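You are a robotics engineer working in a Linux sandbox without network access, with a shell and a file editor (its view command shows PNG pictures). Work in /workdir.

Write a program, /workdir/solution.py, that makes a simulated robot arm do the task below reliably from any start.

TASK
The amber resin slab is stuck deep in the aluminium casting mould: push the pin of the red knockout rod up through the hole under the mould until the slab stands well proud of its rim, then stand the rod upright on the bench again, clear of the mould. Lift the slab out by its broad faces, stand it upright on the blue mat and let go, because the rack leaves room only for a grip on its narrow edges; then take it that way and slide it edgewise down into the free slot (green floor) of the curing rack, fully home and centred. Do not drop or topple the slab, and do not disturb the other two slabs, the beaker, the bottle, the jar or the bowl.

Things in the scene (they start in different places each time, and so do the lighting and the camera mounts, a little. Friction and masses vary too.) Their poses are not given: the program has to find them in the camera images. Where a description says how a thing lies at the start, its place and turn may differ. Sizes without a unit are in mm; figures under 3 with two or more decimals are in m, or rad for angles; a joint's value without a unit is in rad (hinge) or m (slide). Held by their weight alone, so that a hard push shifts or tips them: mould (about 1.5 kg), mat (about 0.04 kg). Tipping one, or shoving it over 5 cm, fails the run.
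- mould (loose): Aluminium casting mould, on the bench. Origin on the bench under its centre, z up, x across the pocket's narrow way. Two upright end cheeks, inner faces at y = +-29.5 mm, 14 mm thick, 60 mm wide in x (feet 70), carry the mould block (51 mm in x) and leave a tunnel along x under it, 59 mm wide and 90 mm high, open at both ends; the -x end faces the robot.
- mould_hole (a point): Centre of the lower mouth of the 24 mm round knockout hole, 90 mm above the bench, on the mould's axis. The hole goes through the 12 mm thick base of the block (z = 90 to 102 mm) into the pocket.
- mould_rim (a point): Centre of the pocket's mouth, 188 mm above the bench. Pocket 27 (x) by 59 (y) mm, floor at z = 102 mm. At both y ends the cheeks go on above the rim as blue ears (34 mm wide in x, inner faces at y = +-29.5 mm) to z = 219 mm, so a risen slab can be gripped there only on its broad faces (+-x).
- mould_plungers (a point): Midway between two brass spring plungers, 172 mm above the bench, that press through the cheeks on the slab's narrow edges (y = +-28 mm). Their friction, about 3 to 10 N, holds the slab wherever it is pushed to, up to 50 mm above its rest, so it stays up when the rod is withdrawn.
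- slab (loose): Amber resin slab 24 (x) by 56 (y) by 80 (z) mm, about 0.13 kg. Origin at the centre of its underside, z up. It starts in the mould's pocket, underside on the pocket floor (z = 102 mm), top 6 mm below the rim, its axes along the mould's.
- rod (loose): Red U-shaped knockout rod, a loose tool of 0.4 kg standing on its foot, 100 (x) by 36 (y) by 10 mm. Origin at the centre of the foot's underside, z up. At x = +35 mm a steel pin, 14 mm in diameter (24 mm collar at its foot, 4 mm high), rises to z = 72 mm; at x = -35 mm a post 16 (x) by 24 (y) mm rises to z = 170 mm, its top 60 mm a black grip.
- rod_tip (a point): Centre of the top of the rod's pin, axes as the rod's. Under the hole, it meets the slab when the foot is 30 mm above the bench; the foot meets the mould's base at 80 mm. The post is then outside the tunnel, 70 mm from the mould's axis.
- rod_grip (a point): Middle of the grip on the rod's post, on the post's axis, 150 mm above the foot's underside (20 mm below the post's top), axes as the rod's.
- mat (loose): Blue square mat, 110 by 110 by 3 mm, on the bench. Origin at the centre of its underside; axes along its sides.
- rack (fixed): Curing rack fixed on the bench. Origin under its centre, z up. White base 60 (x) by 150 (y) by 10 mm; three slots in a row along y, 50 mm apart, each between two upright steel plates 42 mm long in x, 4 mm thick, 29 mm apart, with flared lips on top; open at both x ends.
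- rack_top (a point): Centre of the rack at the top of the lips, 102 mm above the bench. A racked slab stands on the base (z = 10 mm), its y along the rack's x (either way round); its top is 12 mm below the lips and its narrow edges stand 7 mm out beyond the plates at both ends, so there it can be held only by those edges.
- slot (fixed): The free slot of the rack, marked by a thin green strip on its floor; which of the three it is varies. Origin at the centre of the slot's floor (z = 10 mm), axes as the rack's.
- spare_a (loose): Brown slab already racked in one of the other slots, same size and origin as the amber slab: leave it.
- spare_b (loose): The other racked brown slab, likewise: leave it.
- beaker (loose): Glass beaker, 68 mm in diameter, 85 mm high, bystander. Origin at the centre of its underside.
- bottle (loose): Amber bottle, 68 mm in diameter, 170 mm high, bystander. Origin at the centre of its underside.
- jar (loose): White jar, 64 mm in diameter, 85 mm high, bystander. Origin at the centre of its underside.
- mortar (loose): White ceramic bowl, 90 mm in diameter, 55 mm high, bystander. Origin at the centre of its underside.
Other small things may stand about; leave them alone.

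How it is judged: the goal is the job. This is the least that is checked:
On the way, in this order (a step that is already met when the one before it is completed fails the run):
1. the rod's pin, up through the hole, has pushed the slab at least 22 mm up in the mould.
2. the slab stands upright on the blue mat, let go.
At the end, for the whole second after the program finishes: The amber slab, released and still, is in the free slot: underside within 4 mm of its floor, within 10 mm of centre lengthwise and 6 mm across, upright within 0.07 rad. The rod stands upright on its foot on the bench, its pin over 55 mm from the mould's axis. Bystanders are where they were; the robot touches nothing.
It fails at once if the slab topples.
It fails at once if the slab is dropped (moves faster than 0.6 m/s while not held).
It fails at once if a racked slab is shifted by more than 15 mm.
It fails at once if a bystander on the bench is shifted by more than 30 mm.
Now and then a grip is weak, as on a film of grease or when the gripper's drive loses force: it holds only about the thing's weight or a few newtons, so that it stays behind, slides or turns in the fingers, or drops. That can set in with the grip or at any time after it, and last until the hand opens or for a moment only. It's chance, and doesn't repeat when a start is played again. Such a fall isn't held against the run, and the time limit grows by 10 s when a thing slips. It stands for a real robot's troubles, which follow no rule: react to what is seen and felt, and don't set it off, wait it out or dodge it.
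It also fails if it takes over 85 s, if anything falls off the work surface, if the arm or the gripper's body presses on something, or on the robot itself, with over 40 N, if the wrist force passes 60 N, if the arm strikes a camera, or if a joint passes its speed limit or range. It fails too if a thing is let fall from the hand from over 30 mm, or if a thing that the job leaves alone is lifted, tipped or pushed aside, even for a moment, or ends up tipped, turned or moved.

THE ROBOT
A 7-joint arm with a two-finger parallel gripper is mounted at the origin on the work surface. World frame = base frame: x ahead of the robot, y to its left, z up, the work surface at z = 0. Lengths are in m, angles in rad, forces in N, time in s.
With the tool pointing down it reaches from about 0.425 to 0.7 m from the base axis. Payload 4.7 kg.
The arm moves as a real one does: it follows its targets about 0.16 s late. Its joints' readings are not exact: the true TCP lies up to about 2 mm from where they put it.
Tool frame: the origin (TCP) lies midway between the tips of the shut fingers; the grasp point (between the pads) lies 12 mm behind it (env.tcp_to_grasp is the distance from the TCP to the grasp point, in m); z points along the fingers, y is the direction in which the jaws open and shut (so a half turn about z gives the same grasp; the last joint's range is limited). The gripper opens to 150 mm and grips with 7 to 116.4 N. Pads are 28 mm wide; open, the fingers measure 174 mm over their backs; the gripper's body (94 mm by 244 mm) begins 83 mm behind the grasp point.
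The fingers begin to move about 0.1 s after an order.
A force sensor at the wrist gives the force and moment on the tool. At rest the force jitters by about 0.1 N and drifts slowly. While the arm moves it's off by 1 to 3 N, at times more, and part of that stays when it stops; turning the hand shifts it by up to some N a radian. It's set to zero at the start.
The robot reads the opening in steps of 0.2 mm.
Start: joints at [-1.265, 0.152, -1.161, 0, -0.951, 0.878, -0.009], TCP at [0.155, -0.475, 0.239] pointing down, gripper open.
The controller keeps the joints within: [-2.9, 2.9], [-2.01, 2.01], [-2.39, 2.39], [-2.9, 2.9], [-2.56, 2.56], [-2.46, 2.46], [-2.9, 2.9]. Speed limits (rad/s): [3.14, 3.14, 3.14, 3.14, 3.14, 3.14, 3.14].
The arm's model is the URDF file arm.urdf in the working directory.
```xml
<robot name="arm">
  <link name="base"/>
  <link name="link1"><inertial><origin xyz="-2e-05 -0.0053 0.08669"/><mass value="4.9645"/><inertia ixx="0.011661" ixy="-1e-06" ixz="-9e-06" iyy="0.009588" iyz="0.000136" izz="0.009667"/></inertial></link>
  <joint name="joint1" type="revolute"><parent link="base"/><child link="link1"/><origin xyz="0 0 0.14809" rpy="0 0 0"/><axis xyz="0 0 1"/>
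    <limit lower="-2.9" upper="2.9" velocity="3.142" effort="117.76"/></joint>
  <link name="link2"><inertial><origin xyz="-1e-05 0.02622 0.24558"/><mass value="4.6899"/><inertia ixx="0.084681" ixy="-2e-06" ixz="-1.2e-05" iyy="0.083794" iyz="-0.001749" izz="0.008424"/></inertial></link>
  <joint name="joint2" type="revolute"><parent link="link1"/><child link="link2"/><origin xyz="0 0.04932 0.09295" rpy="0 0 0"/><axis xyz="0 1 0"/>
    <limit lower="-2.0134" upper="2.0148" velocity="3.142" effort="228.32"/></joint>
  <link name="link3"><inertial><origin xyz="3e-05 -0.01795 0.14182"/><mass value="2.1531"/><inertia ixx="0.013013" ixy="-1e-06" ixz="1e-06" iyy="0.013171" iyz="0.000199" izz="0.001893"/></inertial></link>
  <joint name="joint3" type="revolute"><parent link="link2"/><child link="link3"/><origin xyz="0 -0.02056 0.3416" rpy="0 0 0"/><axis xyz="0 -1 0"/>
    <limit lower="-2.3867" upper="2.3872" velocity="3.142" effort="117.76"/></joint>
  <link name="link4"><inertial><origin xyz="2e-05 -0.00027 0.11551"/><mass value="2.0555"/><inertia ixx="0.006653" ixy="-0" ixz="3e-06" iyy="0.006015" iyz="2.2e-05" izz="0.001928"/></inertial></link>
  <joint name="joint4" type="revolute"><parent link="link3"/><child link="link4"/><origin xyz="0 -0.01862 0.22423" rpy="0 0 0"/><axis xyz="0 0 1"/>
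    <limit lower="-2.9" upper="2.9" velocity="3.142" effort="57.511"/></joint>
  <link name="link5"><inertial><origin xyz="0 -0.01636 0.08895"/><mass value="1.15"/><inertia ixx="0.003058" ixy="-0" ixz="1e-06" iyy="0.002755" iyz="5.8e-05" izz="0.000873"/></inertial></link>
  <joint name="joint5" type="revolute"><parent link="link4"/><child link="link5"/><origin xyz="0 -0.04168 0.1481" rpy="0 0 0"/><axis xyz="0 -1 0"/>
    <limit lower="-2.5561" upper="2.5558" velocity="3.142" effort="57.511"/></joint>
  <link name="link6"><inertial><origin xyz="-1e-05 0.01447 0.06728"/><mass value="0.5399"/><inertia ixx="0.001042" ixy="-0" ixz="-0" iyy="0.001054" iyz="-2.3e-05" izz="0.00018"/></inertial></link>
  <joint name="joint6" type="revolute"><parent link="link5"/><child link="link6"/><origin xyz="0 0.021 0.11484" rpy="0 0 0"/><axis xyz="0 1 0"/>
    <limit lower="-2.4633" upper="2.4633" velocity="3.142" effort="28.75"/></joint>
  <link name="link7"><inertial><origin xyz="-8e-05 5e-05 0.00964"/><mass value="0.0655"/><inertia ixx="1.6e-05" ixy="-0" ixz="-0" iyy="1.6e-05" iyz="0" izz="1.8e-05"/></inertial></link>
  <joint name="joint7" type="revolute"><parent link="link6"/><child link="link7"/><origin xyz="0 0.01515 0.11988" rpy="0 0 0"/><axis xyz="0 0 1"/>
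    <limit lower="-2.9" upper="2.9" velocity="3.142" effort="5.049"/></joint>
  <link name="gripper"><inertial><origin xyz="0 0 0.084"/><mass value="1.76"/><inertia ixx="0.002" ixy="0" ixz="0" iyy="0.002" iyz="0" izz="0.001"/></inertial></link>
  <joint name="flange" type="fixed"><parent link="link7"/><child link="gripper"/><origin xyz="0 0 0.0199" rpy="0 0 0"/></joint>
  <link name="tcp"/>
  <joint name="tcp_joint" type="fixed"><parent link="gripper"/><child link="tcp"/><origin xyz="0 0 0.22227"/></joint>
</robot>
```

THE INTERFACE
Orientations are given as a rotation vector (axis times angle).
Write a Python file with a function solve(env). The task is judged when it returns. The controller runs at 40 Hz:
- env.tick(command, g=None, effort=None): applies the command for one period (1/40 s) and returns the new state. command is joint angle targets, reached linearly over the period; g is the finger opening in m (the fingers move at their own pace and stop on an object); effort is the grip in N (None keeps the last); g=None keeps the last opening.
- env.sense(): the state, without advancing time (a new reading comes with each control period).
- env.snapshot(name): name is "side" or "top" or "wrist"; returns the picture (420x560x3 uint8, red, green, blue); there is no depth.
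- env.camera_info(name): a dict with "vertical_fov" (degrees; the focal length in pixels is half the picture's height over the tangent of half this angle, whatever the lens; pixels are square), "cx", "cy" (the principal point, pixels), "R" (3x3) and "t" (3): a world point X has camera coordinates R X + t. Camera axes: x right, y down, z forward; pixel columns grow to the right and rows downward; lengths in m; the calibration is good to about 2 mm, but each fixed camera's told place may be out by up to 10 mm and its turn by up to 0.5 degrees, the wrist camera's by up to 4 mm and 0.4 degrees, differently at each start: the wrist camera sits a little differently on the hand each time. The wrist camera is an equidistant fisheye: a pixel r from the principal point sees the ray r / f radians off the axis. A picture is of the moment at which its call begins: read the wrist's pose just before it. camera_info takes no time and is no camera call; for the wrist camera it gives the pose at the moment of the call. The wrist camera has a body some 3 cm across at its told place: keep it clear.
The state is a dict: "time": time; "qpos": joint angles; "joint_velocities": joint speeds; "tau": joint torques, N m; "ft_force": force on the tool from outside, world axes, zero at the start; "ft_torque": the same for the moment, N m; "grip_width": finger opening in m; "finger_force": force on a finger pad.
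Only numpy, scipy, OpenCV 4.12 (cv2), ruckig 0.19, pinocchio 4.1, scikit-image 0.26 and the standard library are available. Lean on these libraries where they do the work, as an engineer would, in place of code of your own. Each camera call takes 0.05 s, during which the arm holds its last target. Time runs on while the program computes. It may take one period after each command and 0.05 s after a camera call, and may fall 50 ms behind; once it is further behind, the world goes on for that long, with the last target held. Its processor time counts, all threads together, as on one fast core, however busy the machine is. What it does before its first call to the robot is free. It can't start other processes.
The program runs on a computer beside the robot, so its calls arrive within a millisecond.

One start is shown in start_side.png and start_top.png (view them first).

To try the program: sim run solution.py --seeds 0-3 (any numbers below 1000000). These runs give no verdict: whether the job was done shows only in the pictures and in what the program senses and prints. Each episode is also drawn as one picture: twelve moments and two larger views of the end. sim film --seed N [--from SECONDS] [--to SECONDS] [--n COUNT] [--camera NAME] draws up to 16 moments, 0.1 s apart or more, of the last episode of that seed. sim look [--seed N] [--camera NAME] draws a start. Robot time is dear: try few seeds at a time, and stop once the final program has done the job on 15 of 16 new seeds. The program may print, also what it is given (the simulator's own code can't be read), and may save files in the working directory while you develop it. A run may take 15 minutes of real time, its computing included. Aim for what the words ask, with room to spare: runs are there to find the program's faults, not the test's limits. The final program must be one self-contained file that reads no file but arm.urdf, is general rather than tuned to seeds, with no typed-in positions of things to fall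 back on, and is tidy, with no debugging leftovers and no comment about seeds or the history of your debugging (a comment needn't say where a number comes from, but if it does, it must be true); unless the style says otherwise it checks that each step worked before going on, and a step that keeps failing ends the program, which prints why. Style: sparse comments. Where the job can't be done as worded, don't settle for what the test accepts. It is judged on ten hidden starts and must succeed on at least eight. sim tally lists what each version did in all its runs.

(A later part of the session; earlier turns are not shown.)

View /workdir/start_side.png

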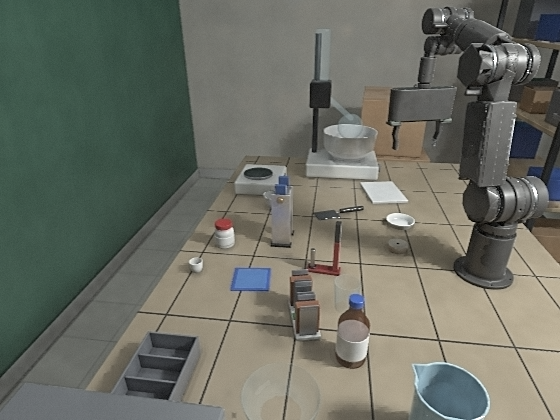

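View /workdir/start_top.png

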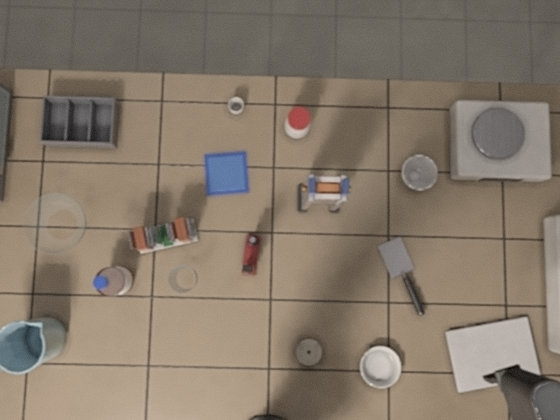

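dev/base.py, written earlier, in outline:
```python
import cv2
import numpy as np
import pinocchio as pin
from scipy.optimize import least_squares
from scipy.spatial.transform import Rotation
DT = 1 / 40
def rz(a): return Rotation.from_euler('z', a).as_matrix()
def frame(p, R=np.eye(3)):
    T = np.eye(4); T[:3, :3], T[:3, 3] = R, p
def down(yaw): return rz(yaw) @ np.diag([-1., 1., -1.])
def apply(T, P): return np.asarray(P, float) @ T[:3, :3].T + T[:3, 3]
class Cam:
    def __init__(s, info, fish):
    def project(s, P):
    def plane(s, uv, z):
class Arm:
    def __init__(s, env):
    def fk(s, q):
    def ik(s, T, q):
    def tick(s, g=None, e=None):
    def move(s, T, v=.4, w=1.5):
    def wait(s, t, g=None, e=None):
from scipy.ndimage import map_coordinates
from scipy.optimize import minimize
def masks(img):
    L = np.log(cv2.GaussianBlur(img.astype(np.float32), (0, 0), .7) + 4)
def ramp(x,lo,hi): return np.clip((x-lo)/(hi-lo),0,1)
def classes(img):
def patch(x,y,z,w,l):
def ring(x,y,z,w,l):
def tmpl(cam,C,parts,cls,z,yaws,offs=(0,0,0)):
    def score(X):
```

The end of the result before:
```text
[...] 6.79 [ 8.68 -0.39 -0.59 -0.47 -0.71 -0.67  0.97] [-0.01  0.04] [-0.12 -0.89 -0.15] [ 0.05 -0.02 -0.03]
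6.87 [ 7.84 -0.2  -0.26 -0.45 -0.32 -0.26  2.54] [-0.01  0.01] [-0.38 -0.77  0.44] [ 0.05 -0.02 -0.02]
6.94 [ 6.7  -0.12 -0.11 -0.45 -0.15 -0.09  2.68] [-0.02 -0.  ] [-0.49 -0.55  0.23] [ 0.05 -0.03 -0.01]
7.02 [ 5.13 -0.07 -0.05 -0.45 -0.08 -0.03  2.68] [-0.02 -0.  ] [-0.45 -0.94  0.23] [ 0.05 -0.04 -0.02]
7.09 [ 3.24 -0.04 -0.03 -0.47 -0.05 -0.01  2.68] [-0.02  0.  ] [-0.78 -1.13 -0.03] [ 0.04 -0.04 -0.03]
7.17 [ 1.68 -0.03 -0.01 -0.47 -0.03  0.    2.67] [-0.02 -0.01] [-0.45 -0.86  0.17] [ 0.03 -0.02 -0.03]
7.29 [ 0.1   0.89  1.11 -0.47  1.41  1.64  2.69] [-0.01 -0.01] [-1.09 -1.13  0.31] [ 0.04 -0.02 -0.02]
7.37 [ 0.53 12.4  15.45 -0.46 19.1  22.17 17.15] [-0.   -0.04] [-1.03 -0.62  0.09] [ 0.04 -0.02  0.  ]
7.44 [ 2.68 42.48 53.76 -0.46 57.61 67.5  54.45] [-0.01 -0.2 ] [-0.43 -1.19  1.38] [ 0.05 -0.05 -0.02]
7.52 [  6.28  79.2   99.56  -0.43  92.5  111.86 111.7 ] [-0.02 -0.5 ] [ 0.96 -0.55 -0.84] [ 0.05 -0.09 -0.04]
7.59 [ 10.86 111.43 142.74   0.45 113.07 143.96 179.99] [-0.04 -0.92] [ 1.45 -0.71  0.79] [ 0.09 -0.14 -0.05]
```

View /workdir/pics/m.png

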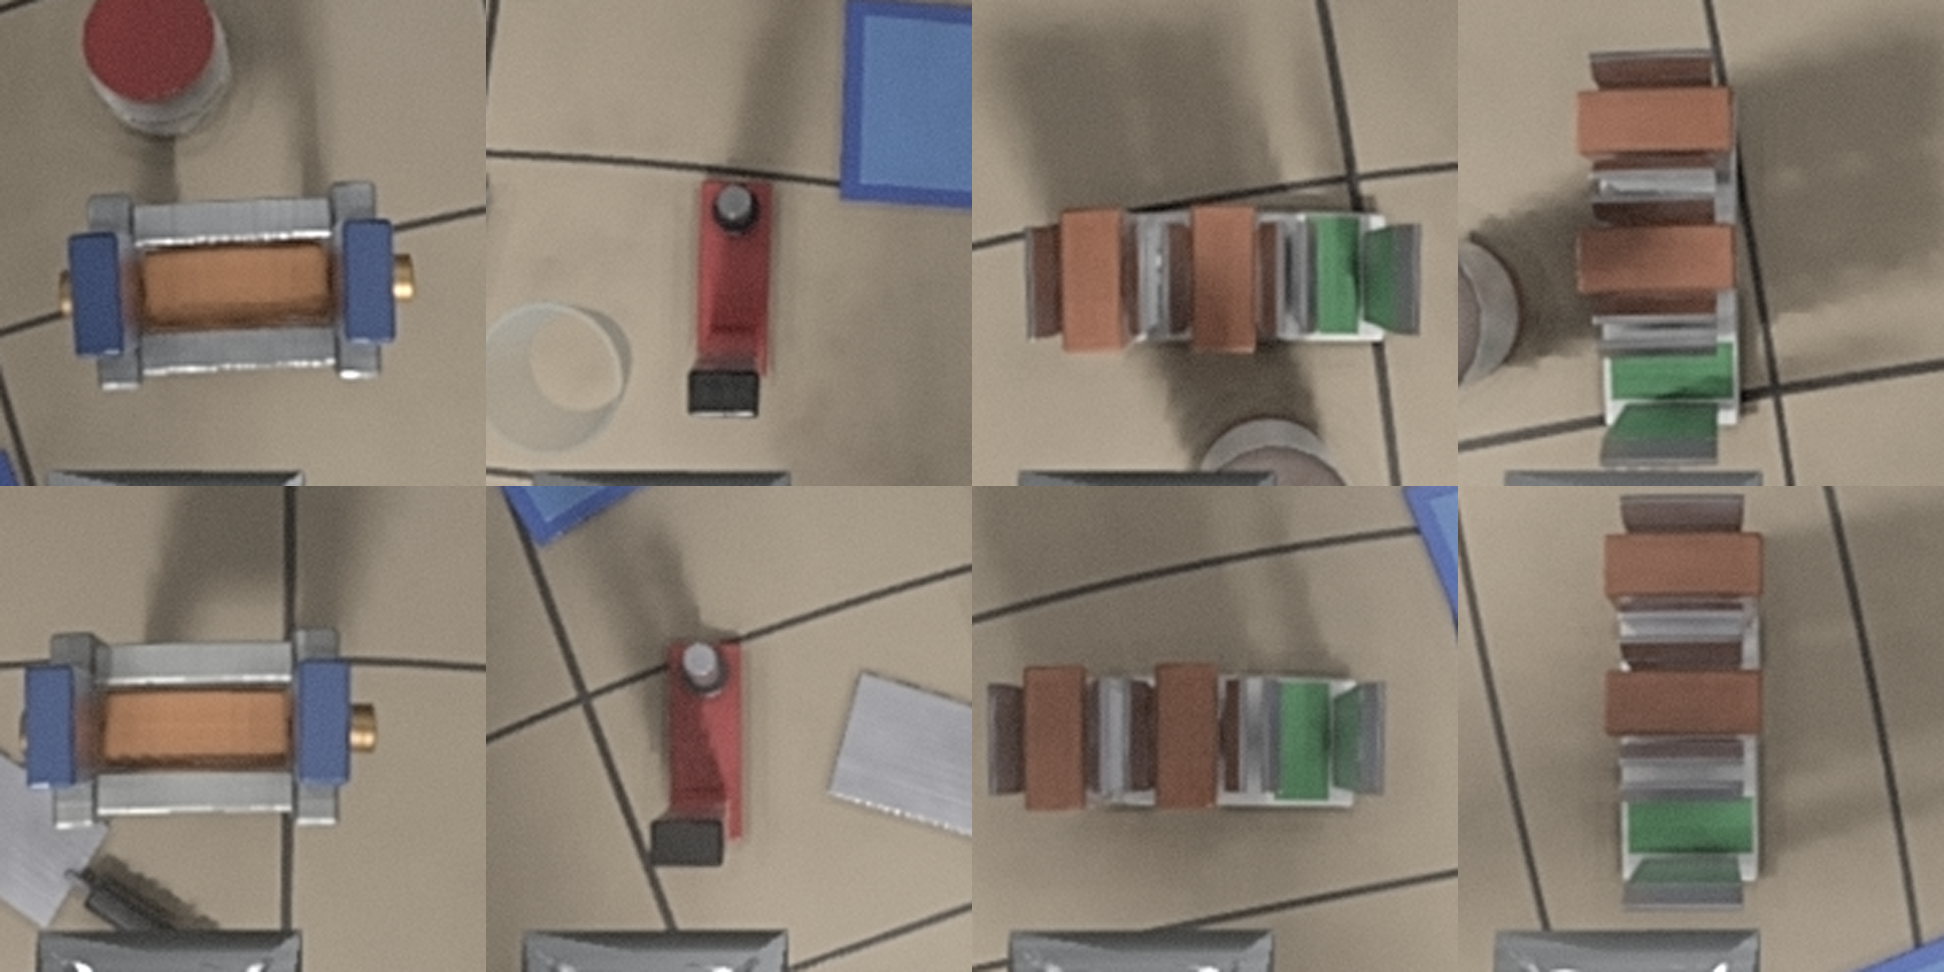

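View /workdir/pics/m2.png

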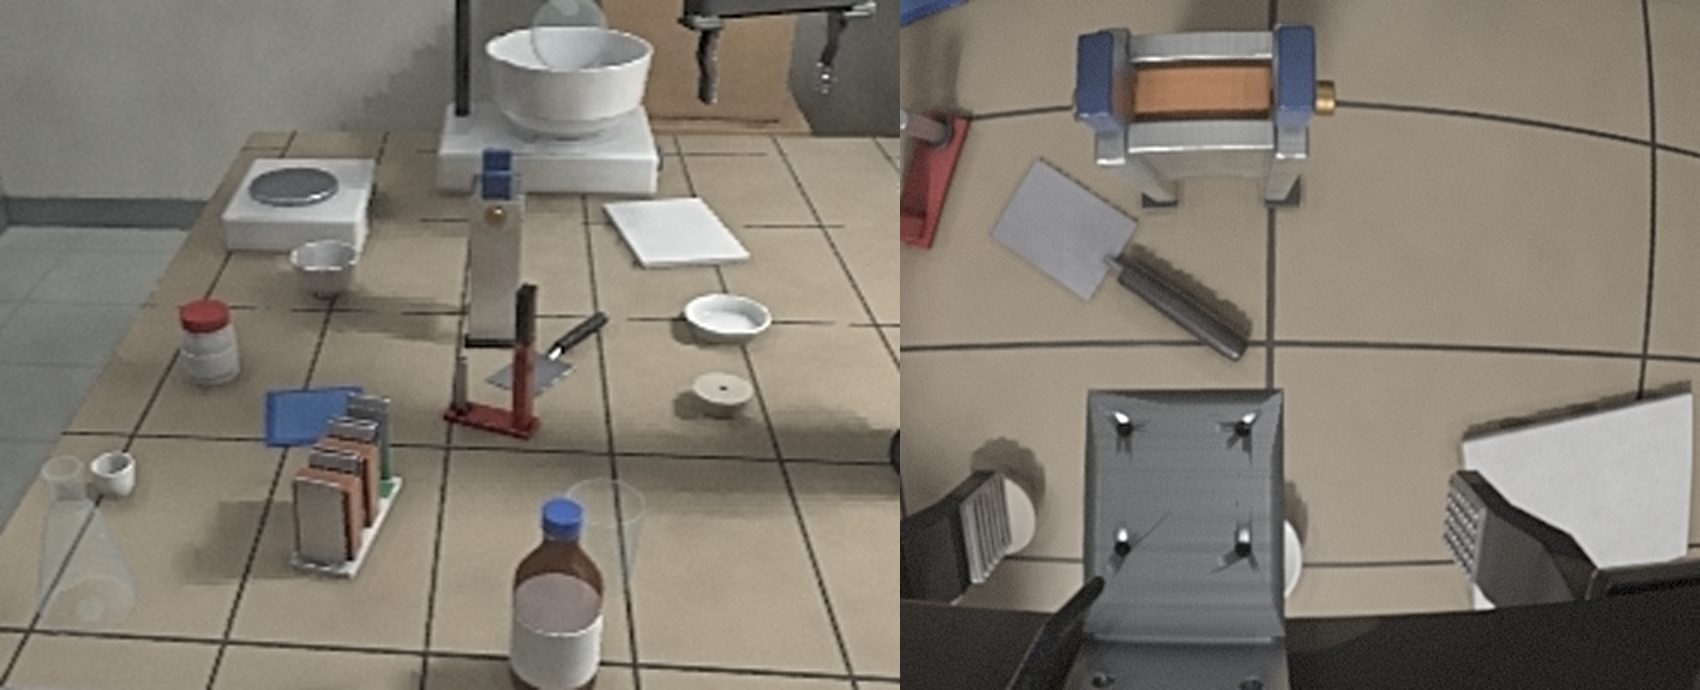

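```bash
cd /workdir; cat > dev/t3.py <<'E'
import sys;sys.path.insert(0,'dev')
from base import *
import pickle
np.set_printoptions(precision=1,suppress=True,linewidth=200)
V,c,L=pickle.load(open('data/v1.pk','rb'))
# rectified views about the mould
T=frame([*c['mould'][:2],0],rz(c['mould'][2]))
O=[]
for z in (0,.012,.024):
  row=[]
  for i in (3,4,6,7,8):
    cam=Cam(V[i]['info'],True)
    x,y=np.meshgrid(np.arange(50,-200,-1.),np.arange(150,-100,-1.),indexing='ij')
    uv=cam.project(apply(T,np.stack([x/1000,y/1000,0*x+z],-1))).astype(np.float32)
    im=cv2.remap(V[i]['img'],uv[...,0],uv[...,1],cv2.INTER_CUBIC)[...,::-1].copy()
    im[::50]=(0,255,0);im[:,::50]=(0,255,0);row.append(im)
  O.append(np.hstack(row))
cv2.imwrite('pics/m.png',cv2.resize(np.vstack(O),None,fx=1.5,fy=1.5))
O=[]
for s in range(9,25):
    im=cv2.imread(f'data/top_{s}.png')[...,::-1]
    a,b=masks(im);a=cv2.GaussianBlur(a,(0,0),1.2);b=cv2.GaussianBlur(b,(0,0),1.2)
    a0,b0=np.median(a[100:]),np.median(b[100:])
    d=np.hypot(a-a0,b-b0)[90:350,60:460]
    O.append(cv2.applyColorMap(np.clip(d*2550,0,255).astype(np.uint8),cv2.COLORMAP_TURBO))
cv2.imwrite('pics/m2.png',np.vstack([np.hstack(O[4*r:4*r+4]) for r in range(4)]))
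E
python dev/t3.py
```

View /workdir/pics/m.png

View /workdir/pics/m2.png

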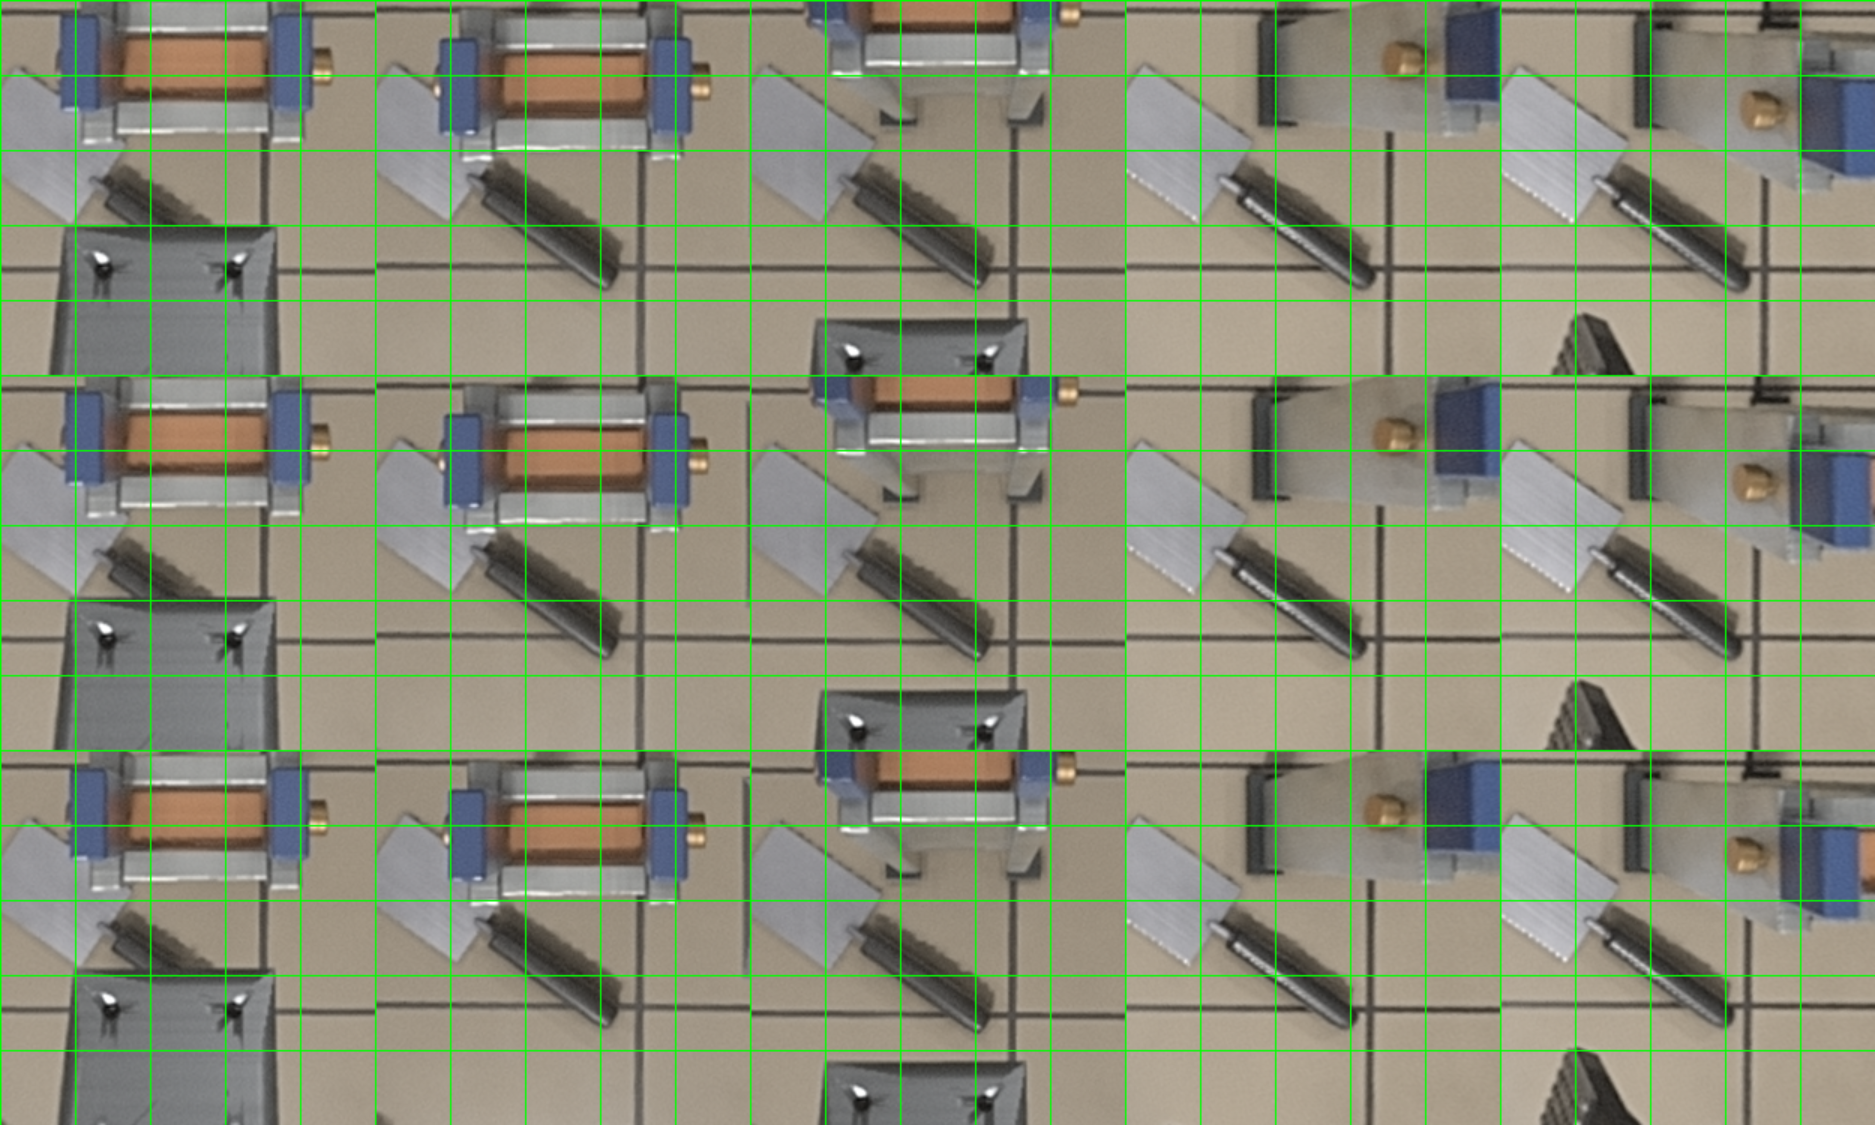

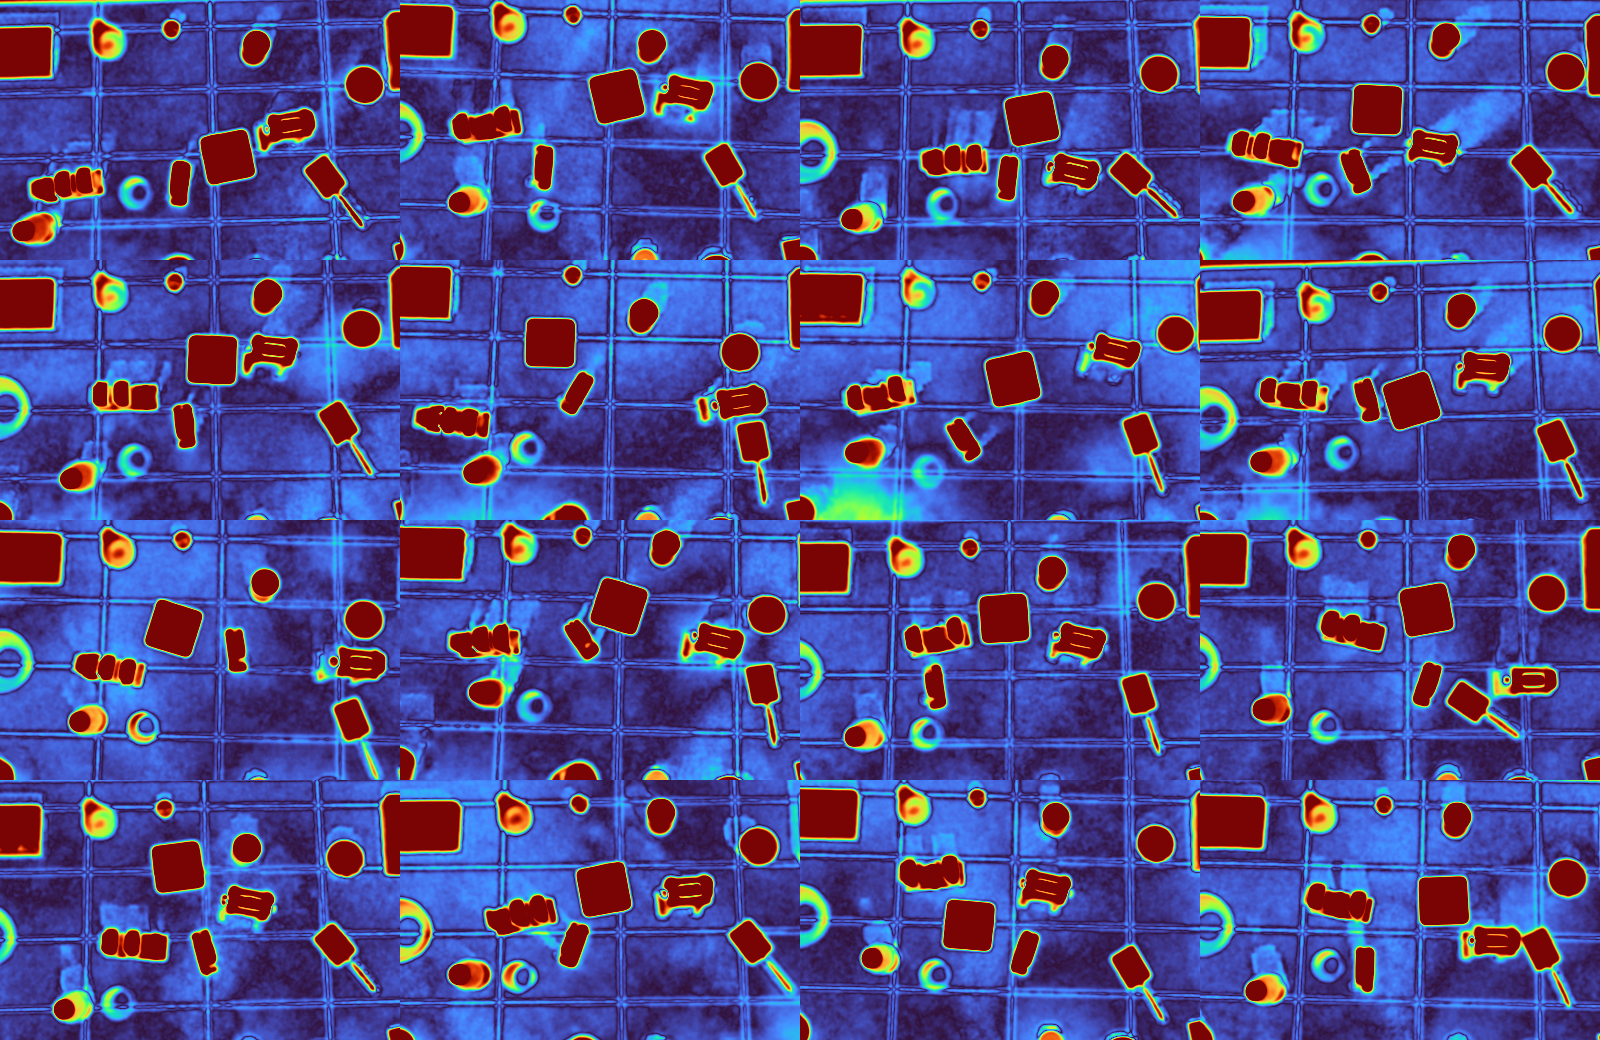

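```bash
cd /workdir; cat > dev/fit.py <<'E'
from base import *
import itertools
RED,AMBER,BLUE,GREEN=(1,-1,0),(1,-.5,-.5),(-1,0,1),(-.5,1,-.5)
DARK,WHITE,NONE=(-.33,)*3,(-.4,.2,.6),(0,0,0)
def box(x,y,z0,z1,sx,sy,ink=NONE):
    return np.r_[np.array([x,y,(z0+z1)/2,sx/2,sy/2,(z1-z0)/2])/1000,ink]
SLAB=np.array([box(0,0,0,80,24,56,AMBER)])
MOULD=np.array([box(0,0,90,188,51,59,BLUE)]+[b for s in (-1,1) for b in (box(0,s*36.5,188,219,34,14,BLUE),box(0,s*36.5,0,188,60,14,BLUE),box(0,s*49,164,180,16,12))])
ROD=np.array([box(0,0,0,10,100,36,RED),box(-35,0,10,110,16,24,RED),box(-35,0,110,170,16,24,DARK),box(35,0,10,72,14,14),box(35,0,10,14,24,24)])
MAT=np.array([box(0,0,0,3,110,110,BLUE)])
def rack(k):
    B=[box(0,0,0,10,60,150,WHITE)]
    for j in (-1,0,1):
        B+=[box(0,50*j+s*16.5,10,92,42,4) for s in (-1,1)]+[box(0,50*j+s*20,92,102,42,8) for s in (-1,1)]
        B.append(box(0,50*j,10,10.5,54,22,GREEN) if j==k else box(0,50*j,10,90,56,24,AMBER))
    return np.array(B)
def hits(boxes,eye,P,pad):
    d=(P-eye)[:,None];d=np.where(np.abs(d)<1e-9,1e-9,d)
    a,b=((boxes[:,:3]+s*(boxes[:,3:6]+pad)-eye)/d for s in (-1,1))
    near,far=np.minimum(a,b).max(-1),np.maximum(a,b).min(-1)
    return np.where(near<far,near,np.inf)
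def outline(boxes,eye):
    out=[];I=np.eye(3)
    for n,b in enumerate(boxes):
        if not b[6:].any():continue
        c,h=b[:3],b[3:6]
        for k,s,t in itertools.product(range(3),(-1,1),(-1,1)):
            u,v=s*I[(k+1)%3],t*I[(k+2)%3];m=c+(u+v)*h
            if ((eye-m)@u>0)==((eye-m)@v>0):continue
            step=.002 if k<2 else .008
            for l in np.linspace(-1,1,int(2*h[k]/step)+1)[1:-1]:
                out.append(np.r_[m+l*h[k]*I[k],I[k],u+v,b[6:],n])
    E=np.array(out);own=E[:,12].astype(int)
    H=hits(boxes,eye,E[:,:3],.0007);H[np.arange(len(E)),own]=np.inf
    return E[H.min(1)>1.]
def fit(cam,img,boxes,T,sig=(.01,.01,.004,1e-4,1e-4,.1),reach=(7,4,2.5,2.5),dbg=None):
    I=cv2.GaussianBlur(img.astype(np.float32),(0,0),.8);sig=np.array(sig);x=np.zeros(6)
    pose=lambda x:T@frame(x[:3]*sig[:3],pin.exp3(x[3:]*sig[3:]))
    for r in reach:
        F=pose(x);E=outline(boxes,apply(np.linalg.inv(F),cam.T[:3,3]))
        uv,t,o=(cam.project(apply(F,E[:,:3]+1e-3*d)) for d in (0,E[:,3:6],E[:,6:9]))
        t=t-uv;ln=np.linalg.norm(t,axis=1);t/=ln[:,None];n=t[:,::-1]*[1,-1];n*=np.sign(((o-uv)*n).sum(1))[:,None]
        ok=(uv>8).all(1)&(uv[:,0]<552)&(uv[:,1]<188)&(ln>.1);E,uv,t,n=E[ok],uv[ok],t[ok],n[ok]
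        s=np.arange(-r-.5,r+.6,.25);G=(uv[:,None]+s[:,None]*n[:,None]).astype(np.float32)
        p=(cv2.remap(I,G[...,0],G[...,1],cv2.INTER_CUBIC)*E[:,None,9:12]).sum(-1)
        g=p[:,:-4]-p[:,4:];s=s[2:-2];k=g.argmax(1);pk=g.max(1)
        w=np.maximum(g-.7*pk[:,None],0)*(np.abs(s-s[k,None])<1.6);off=(w*s).sum(1)/(w.sum(1)+1e-9)
        ok=(pk>3)&(k>0)&(k<len(s)-1);W=np.minimum(pk/10,1)[ok]
        q=(uv+off[:,None]*n)[ok];P=E[ok,:3];N=n[ok]
        res=lambda x:((cam.project(apply(pose(x),P))-q)*N).sum(1)
        x=least_squares(lambda x:np.r_[W*res(x),x*.5],x,loss='soft_l1' if r>3 else 'cauchy',f_scale=.5,xtol=1e-3,ftol=1e-3).x
    e=res(x)
    if dbg is not None:
        Z=5;im=cv2.resize(img[...,::-1],None,fx=Z,fy=Z,interpolation=cv2.INTER_CUBIC)
        for a in cam.project(apply(pose(x),E[:,:3])):cv2.circle(im,tuple(((a+.5)*Z).astype(int)),1,(0,255,0),-1)
        for a in q:cv2.circle(im,tuple(((a+.5)*Z).astype(int)),1,(255,0,255),-1)
        c=((uv.min(0)+uv.max(0))/2*Z).astype(int);dbg.append(cv2.getRectSubPix(im,(640,640),tuple(c.astype(float))))
    return pose(x),(np.abs(e)<1).sum()/len(E),np.median(np.abs(e))
def xyz(T):return np.r_[T[:3,3]*1000,np.degrees(np.arctan2(T[1,0],T[0,0]))]
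E
cat > dev/t4.py <<'E'
import sys;sys.path.insert(0,'dev')
from fit import *
import pickle,time
np.set_printoptions(precision=2,suppress=True,linewidth=200)
D=[]
for f in (0,1):
  V,c,L=pickle.load(open(f'data/v{f}.pk','rb'))
  for v in V[3:]:
    o=v['tag'].rstrip('0123');B=dict(mould=MOULD,rod=ROD,mat=MAT,rack=rack(c['rack'][4]))[o]
    T=frame([*c[o][:2],0],rz(c[o][2]));cam=Cam(v['info'],True);t=time.time()
    # brute start
    best=max((fit(cam,v['img'],B,T@frame([a,b,0]))+(T@frame([a,b,0]),) for a in (-.012,0,.012) for b in (-.012,0,.012)),key=lambda r:r[1])
    t=time.time();F,s,e=fit(cam,v['img'],B,best[0],dbg=D if v['tag'] in('mould0','rod0','rack0') else None)
    print(v['tag'],xyz(F),xyz(F)-xyz(T),round(s,2),round(e,2),round(time.time()-t,3))
cv2.imwrite('pics/m.png',np.vstack([np.hstack(D[:3]),np.hstack(D[3:])]))
E
python dev/t4.py
```

View /workdir/pics/m.png

```text
mould0 [ 690.18 -140.13   -2.42  -11.41] [-14.5   -0.87  -2.42   2.56] 0.87 0.38 0.19
mould1 [ 694.86 -142.74   -2.43  -11.31] [-9.82 -3.47 -2.43  2.65] 0.86 0.27 0.068
mould2 [ 692.4  -135.76   -2.69  -11.32] [-12.28   3.5   -2.69   2.65] 0.84 0.45 0.066
mould3 [ 691.3  -139.9    -2.91  -11.32] [-13.39  -0.64  -2.91   2.65] 0.48 0.23 0.068
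rod0 [472.5  155.76  -7.33   4.96] [-13.65  -4.35  -7.33  -1.5 ] 0.91 0.18 0.068
rod1 [471.8  155.58  -9.61   4.96] [-14.35  -4.54  -9.61  -1.5 ] 1.0 0.18 0.048
mat [577.78  56.83  -1.42   5.03] [-13.56  -2.42  -1.42   0.58] 1.0 0.11 0.051
rack0 [488.48 366.62  -2.21  -8.88] [-15.57  -3.83  -2.21   0.43] 0.91 0.32 0.096
rack1 [494.2  365.09  -2.39  -8.58] [-9.85 -5.35 -2.39  0.74] 0.89 0.31 0.072
mould0 [ 488.92 -264.99   -0.55    1.09] [-0.05  8.22 -0.55  0.15] 0.8 0.37 0.096
mould1 [ 489.79 -265.04   -1.18    1.23] [ 0.83  8.17 -1.18  0.29] 0.63 0.27 0.073
mould2 [ 488.71 -263.55   -0.06    1.22] [-0.26  9.65 -0.06  0.28] 0.75 0.3 0.068
mould3 [ 489.89 -264.44   -1.21    1.16] [ 0.92  8.77 -1.21  0.22] 0.52 0.28 0.087
rod0 [485.48 -48.27  -6.22 -19.09] [-0.12 11.13 -6.22  0.54] 0.93 0.15 0.073
rod1 [485.05 -48.49  -7.35 -19.27] [-0.54 10.91 -7.35  0.37] 0.94 0.17 0.053
mat [677.57 -48.18   0.89  11.03] [-0.57  9.38  0.89  0.92] 1.0 0.07 0.077
rack0 [615.14 136.97   3.19 -11.45] [-1.21  7.47  3.19 -0.35] 0.86 0.23 0.153
rack1 [617.16 136.45   2.04 -11.31] [ 0.8   6.96  2.04 -0.21] 0.87 0.25 0.079
numpy/_core/fromnumeric.py:3860: RuntimeWarning: Mean of empty slice.
  return _methods._mean(a, axis=axis, dtype=dtype,
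numpy/_core/_methods.py:144: RuntimeWarning: invalid value encountered in scalar divide
  ret = ret.dtype.type(ret / rcount)
```

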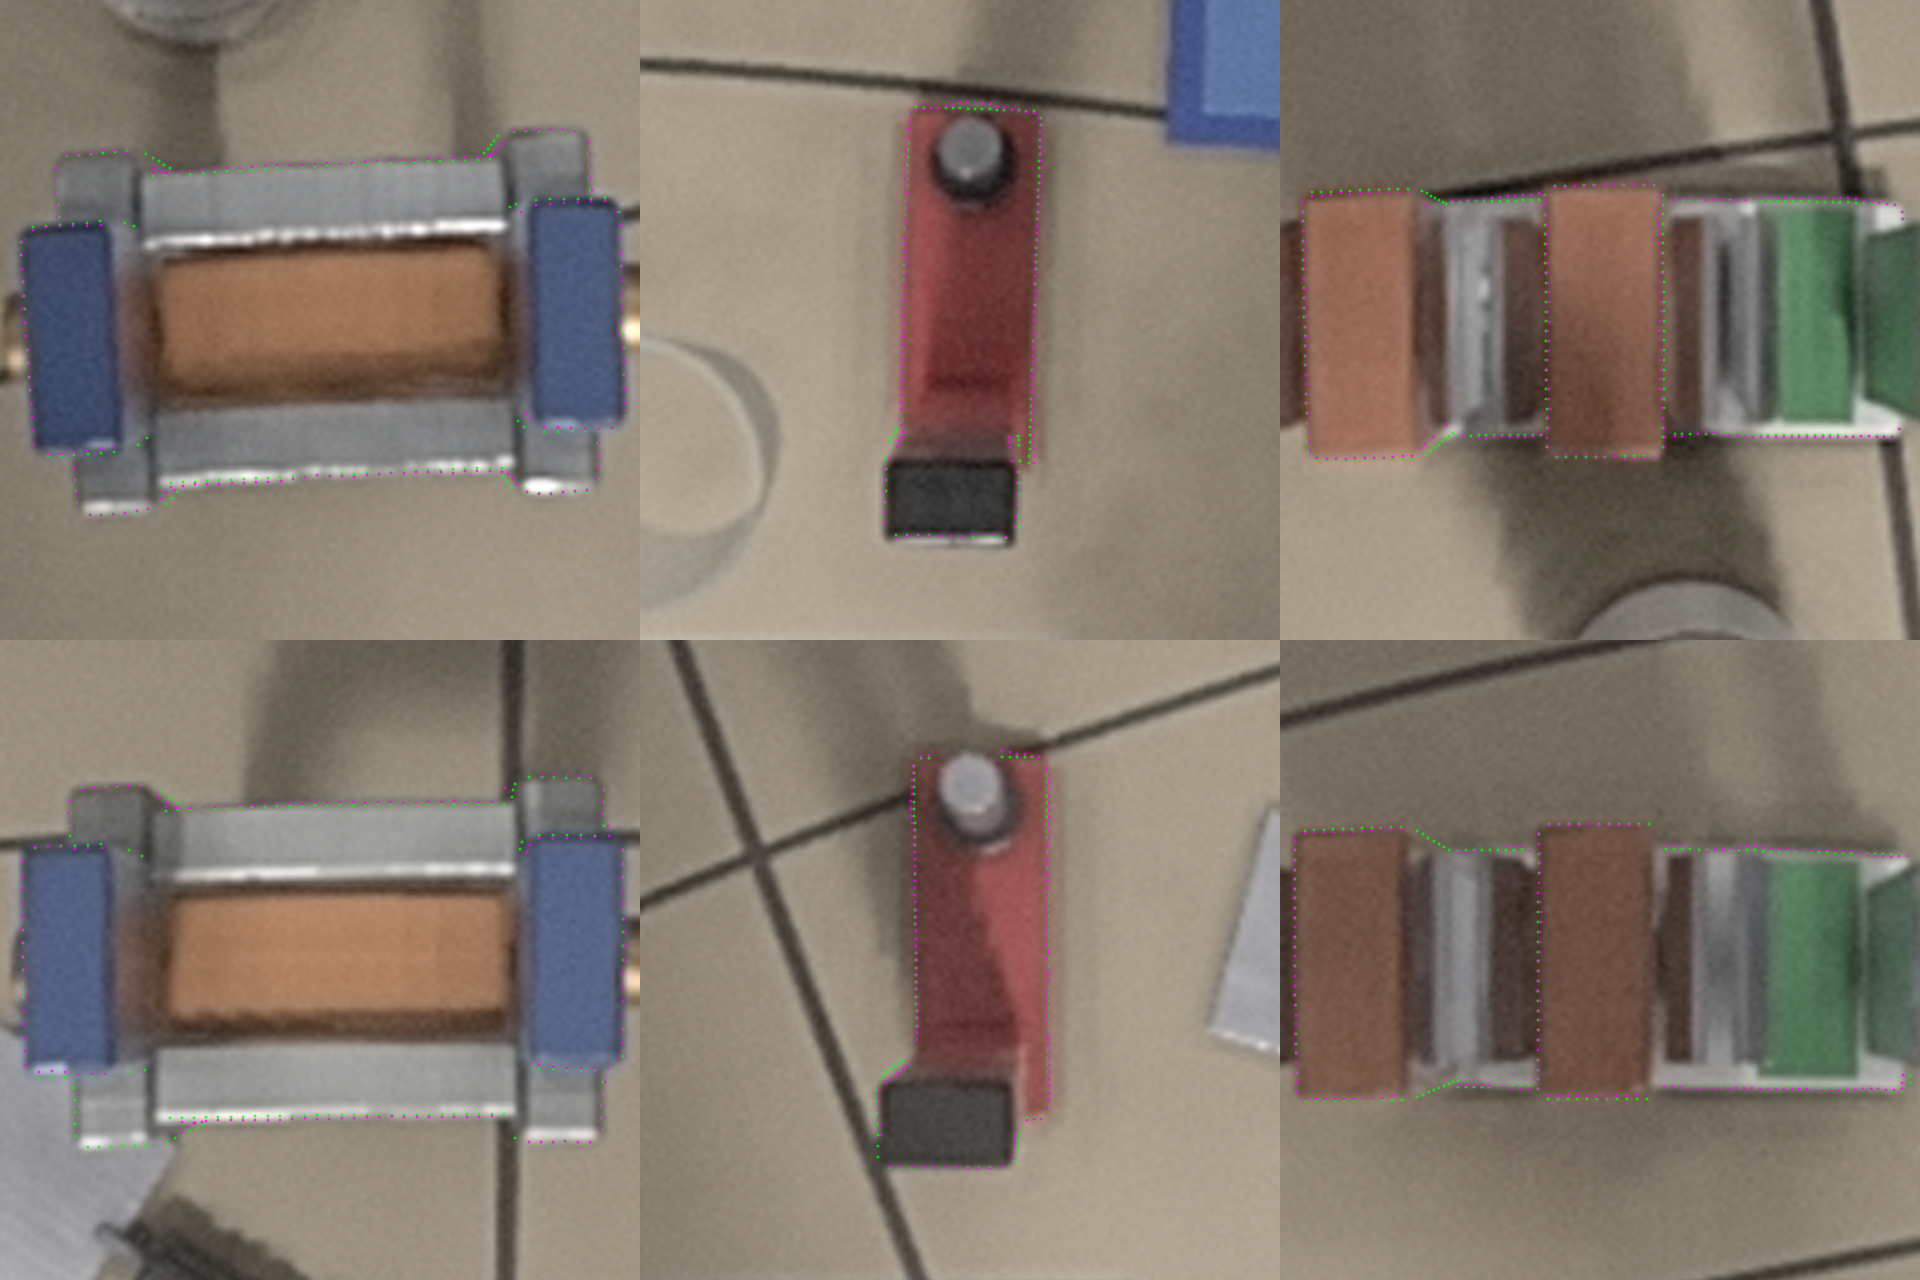

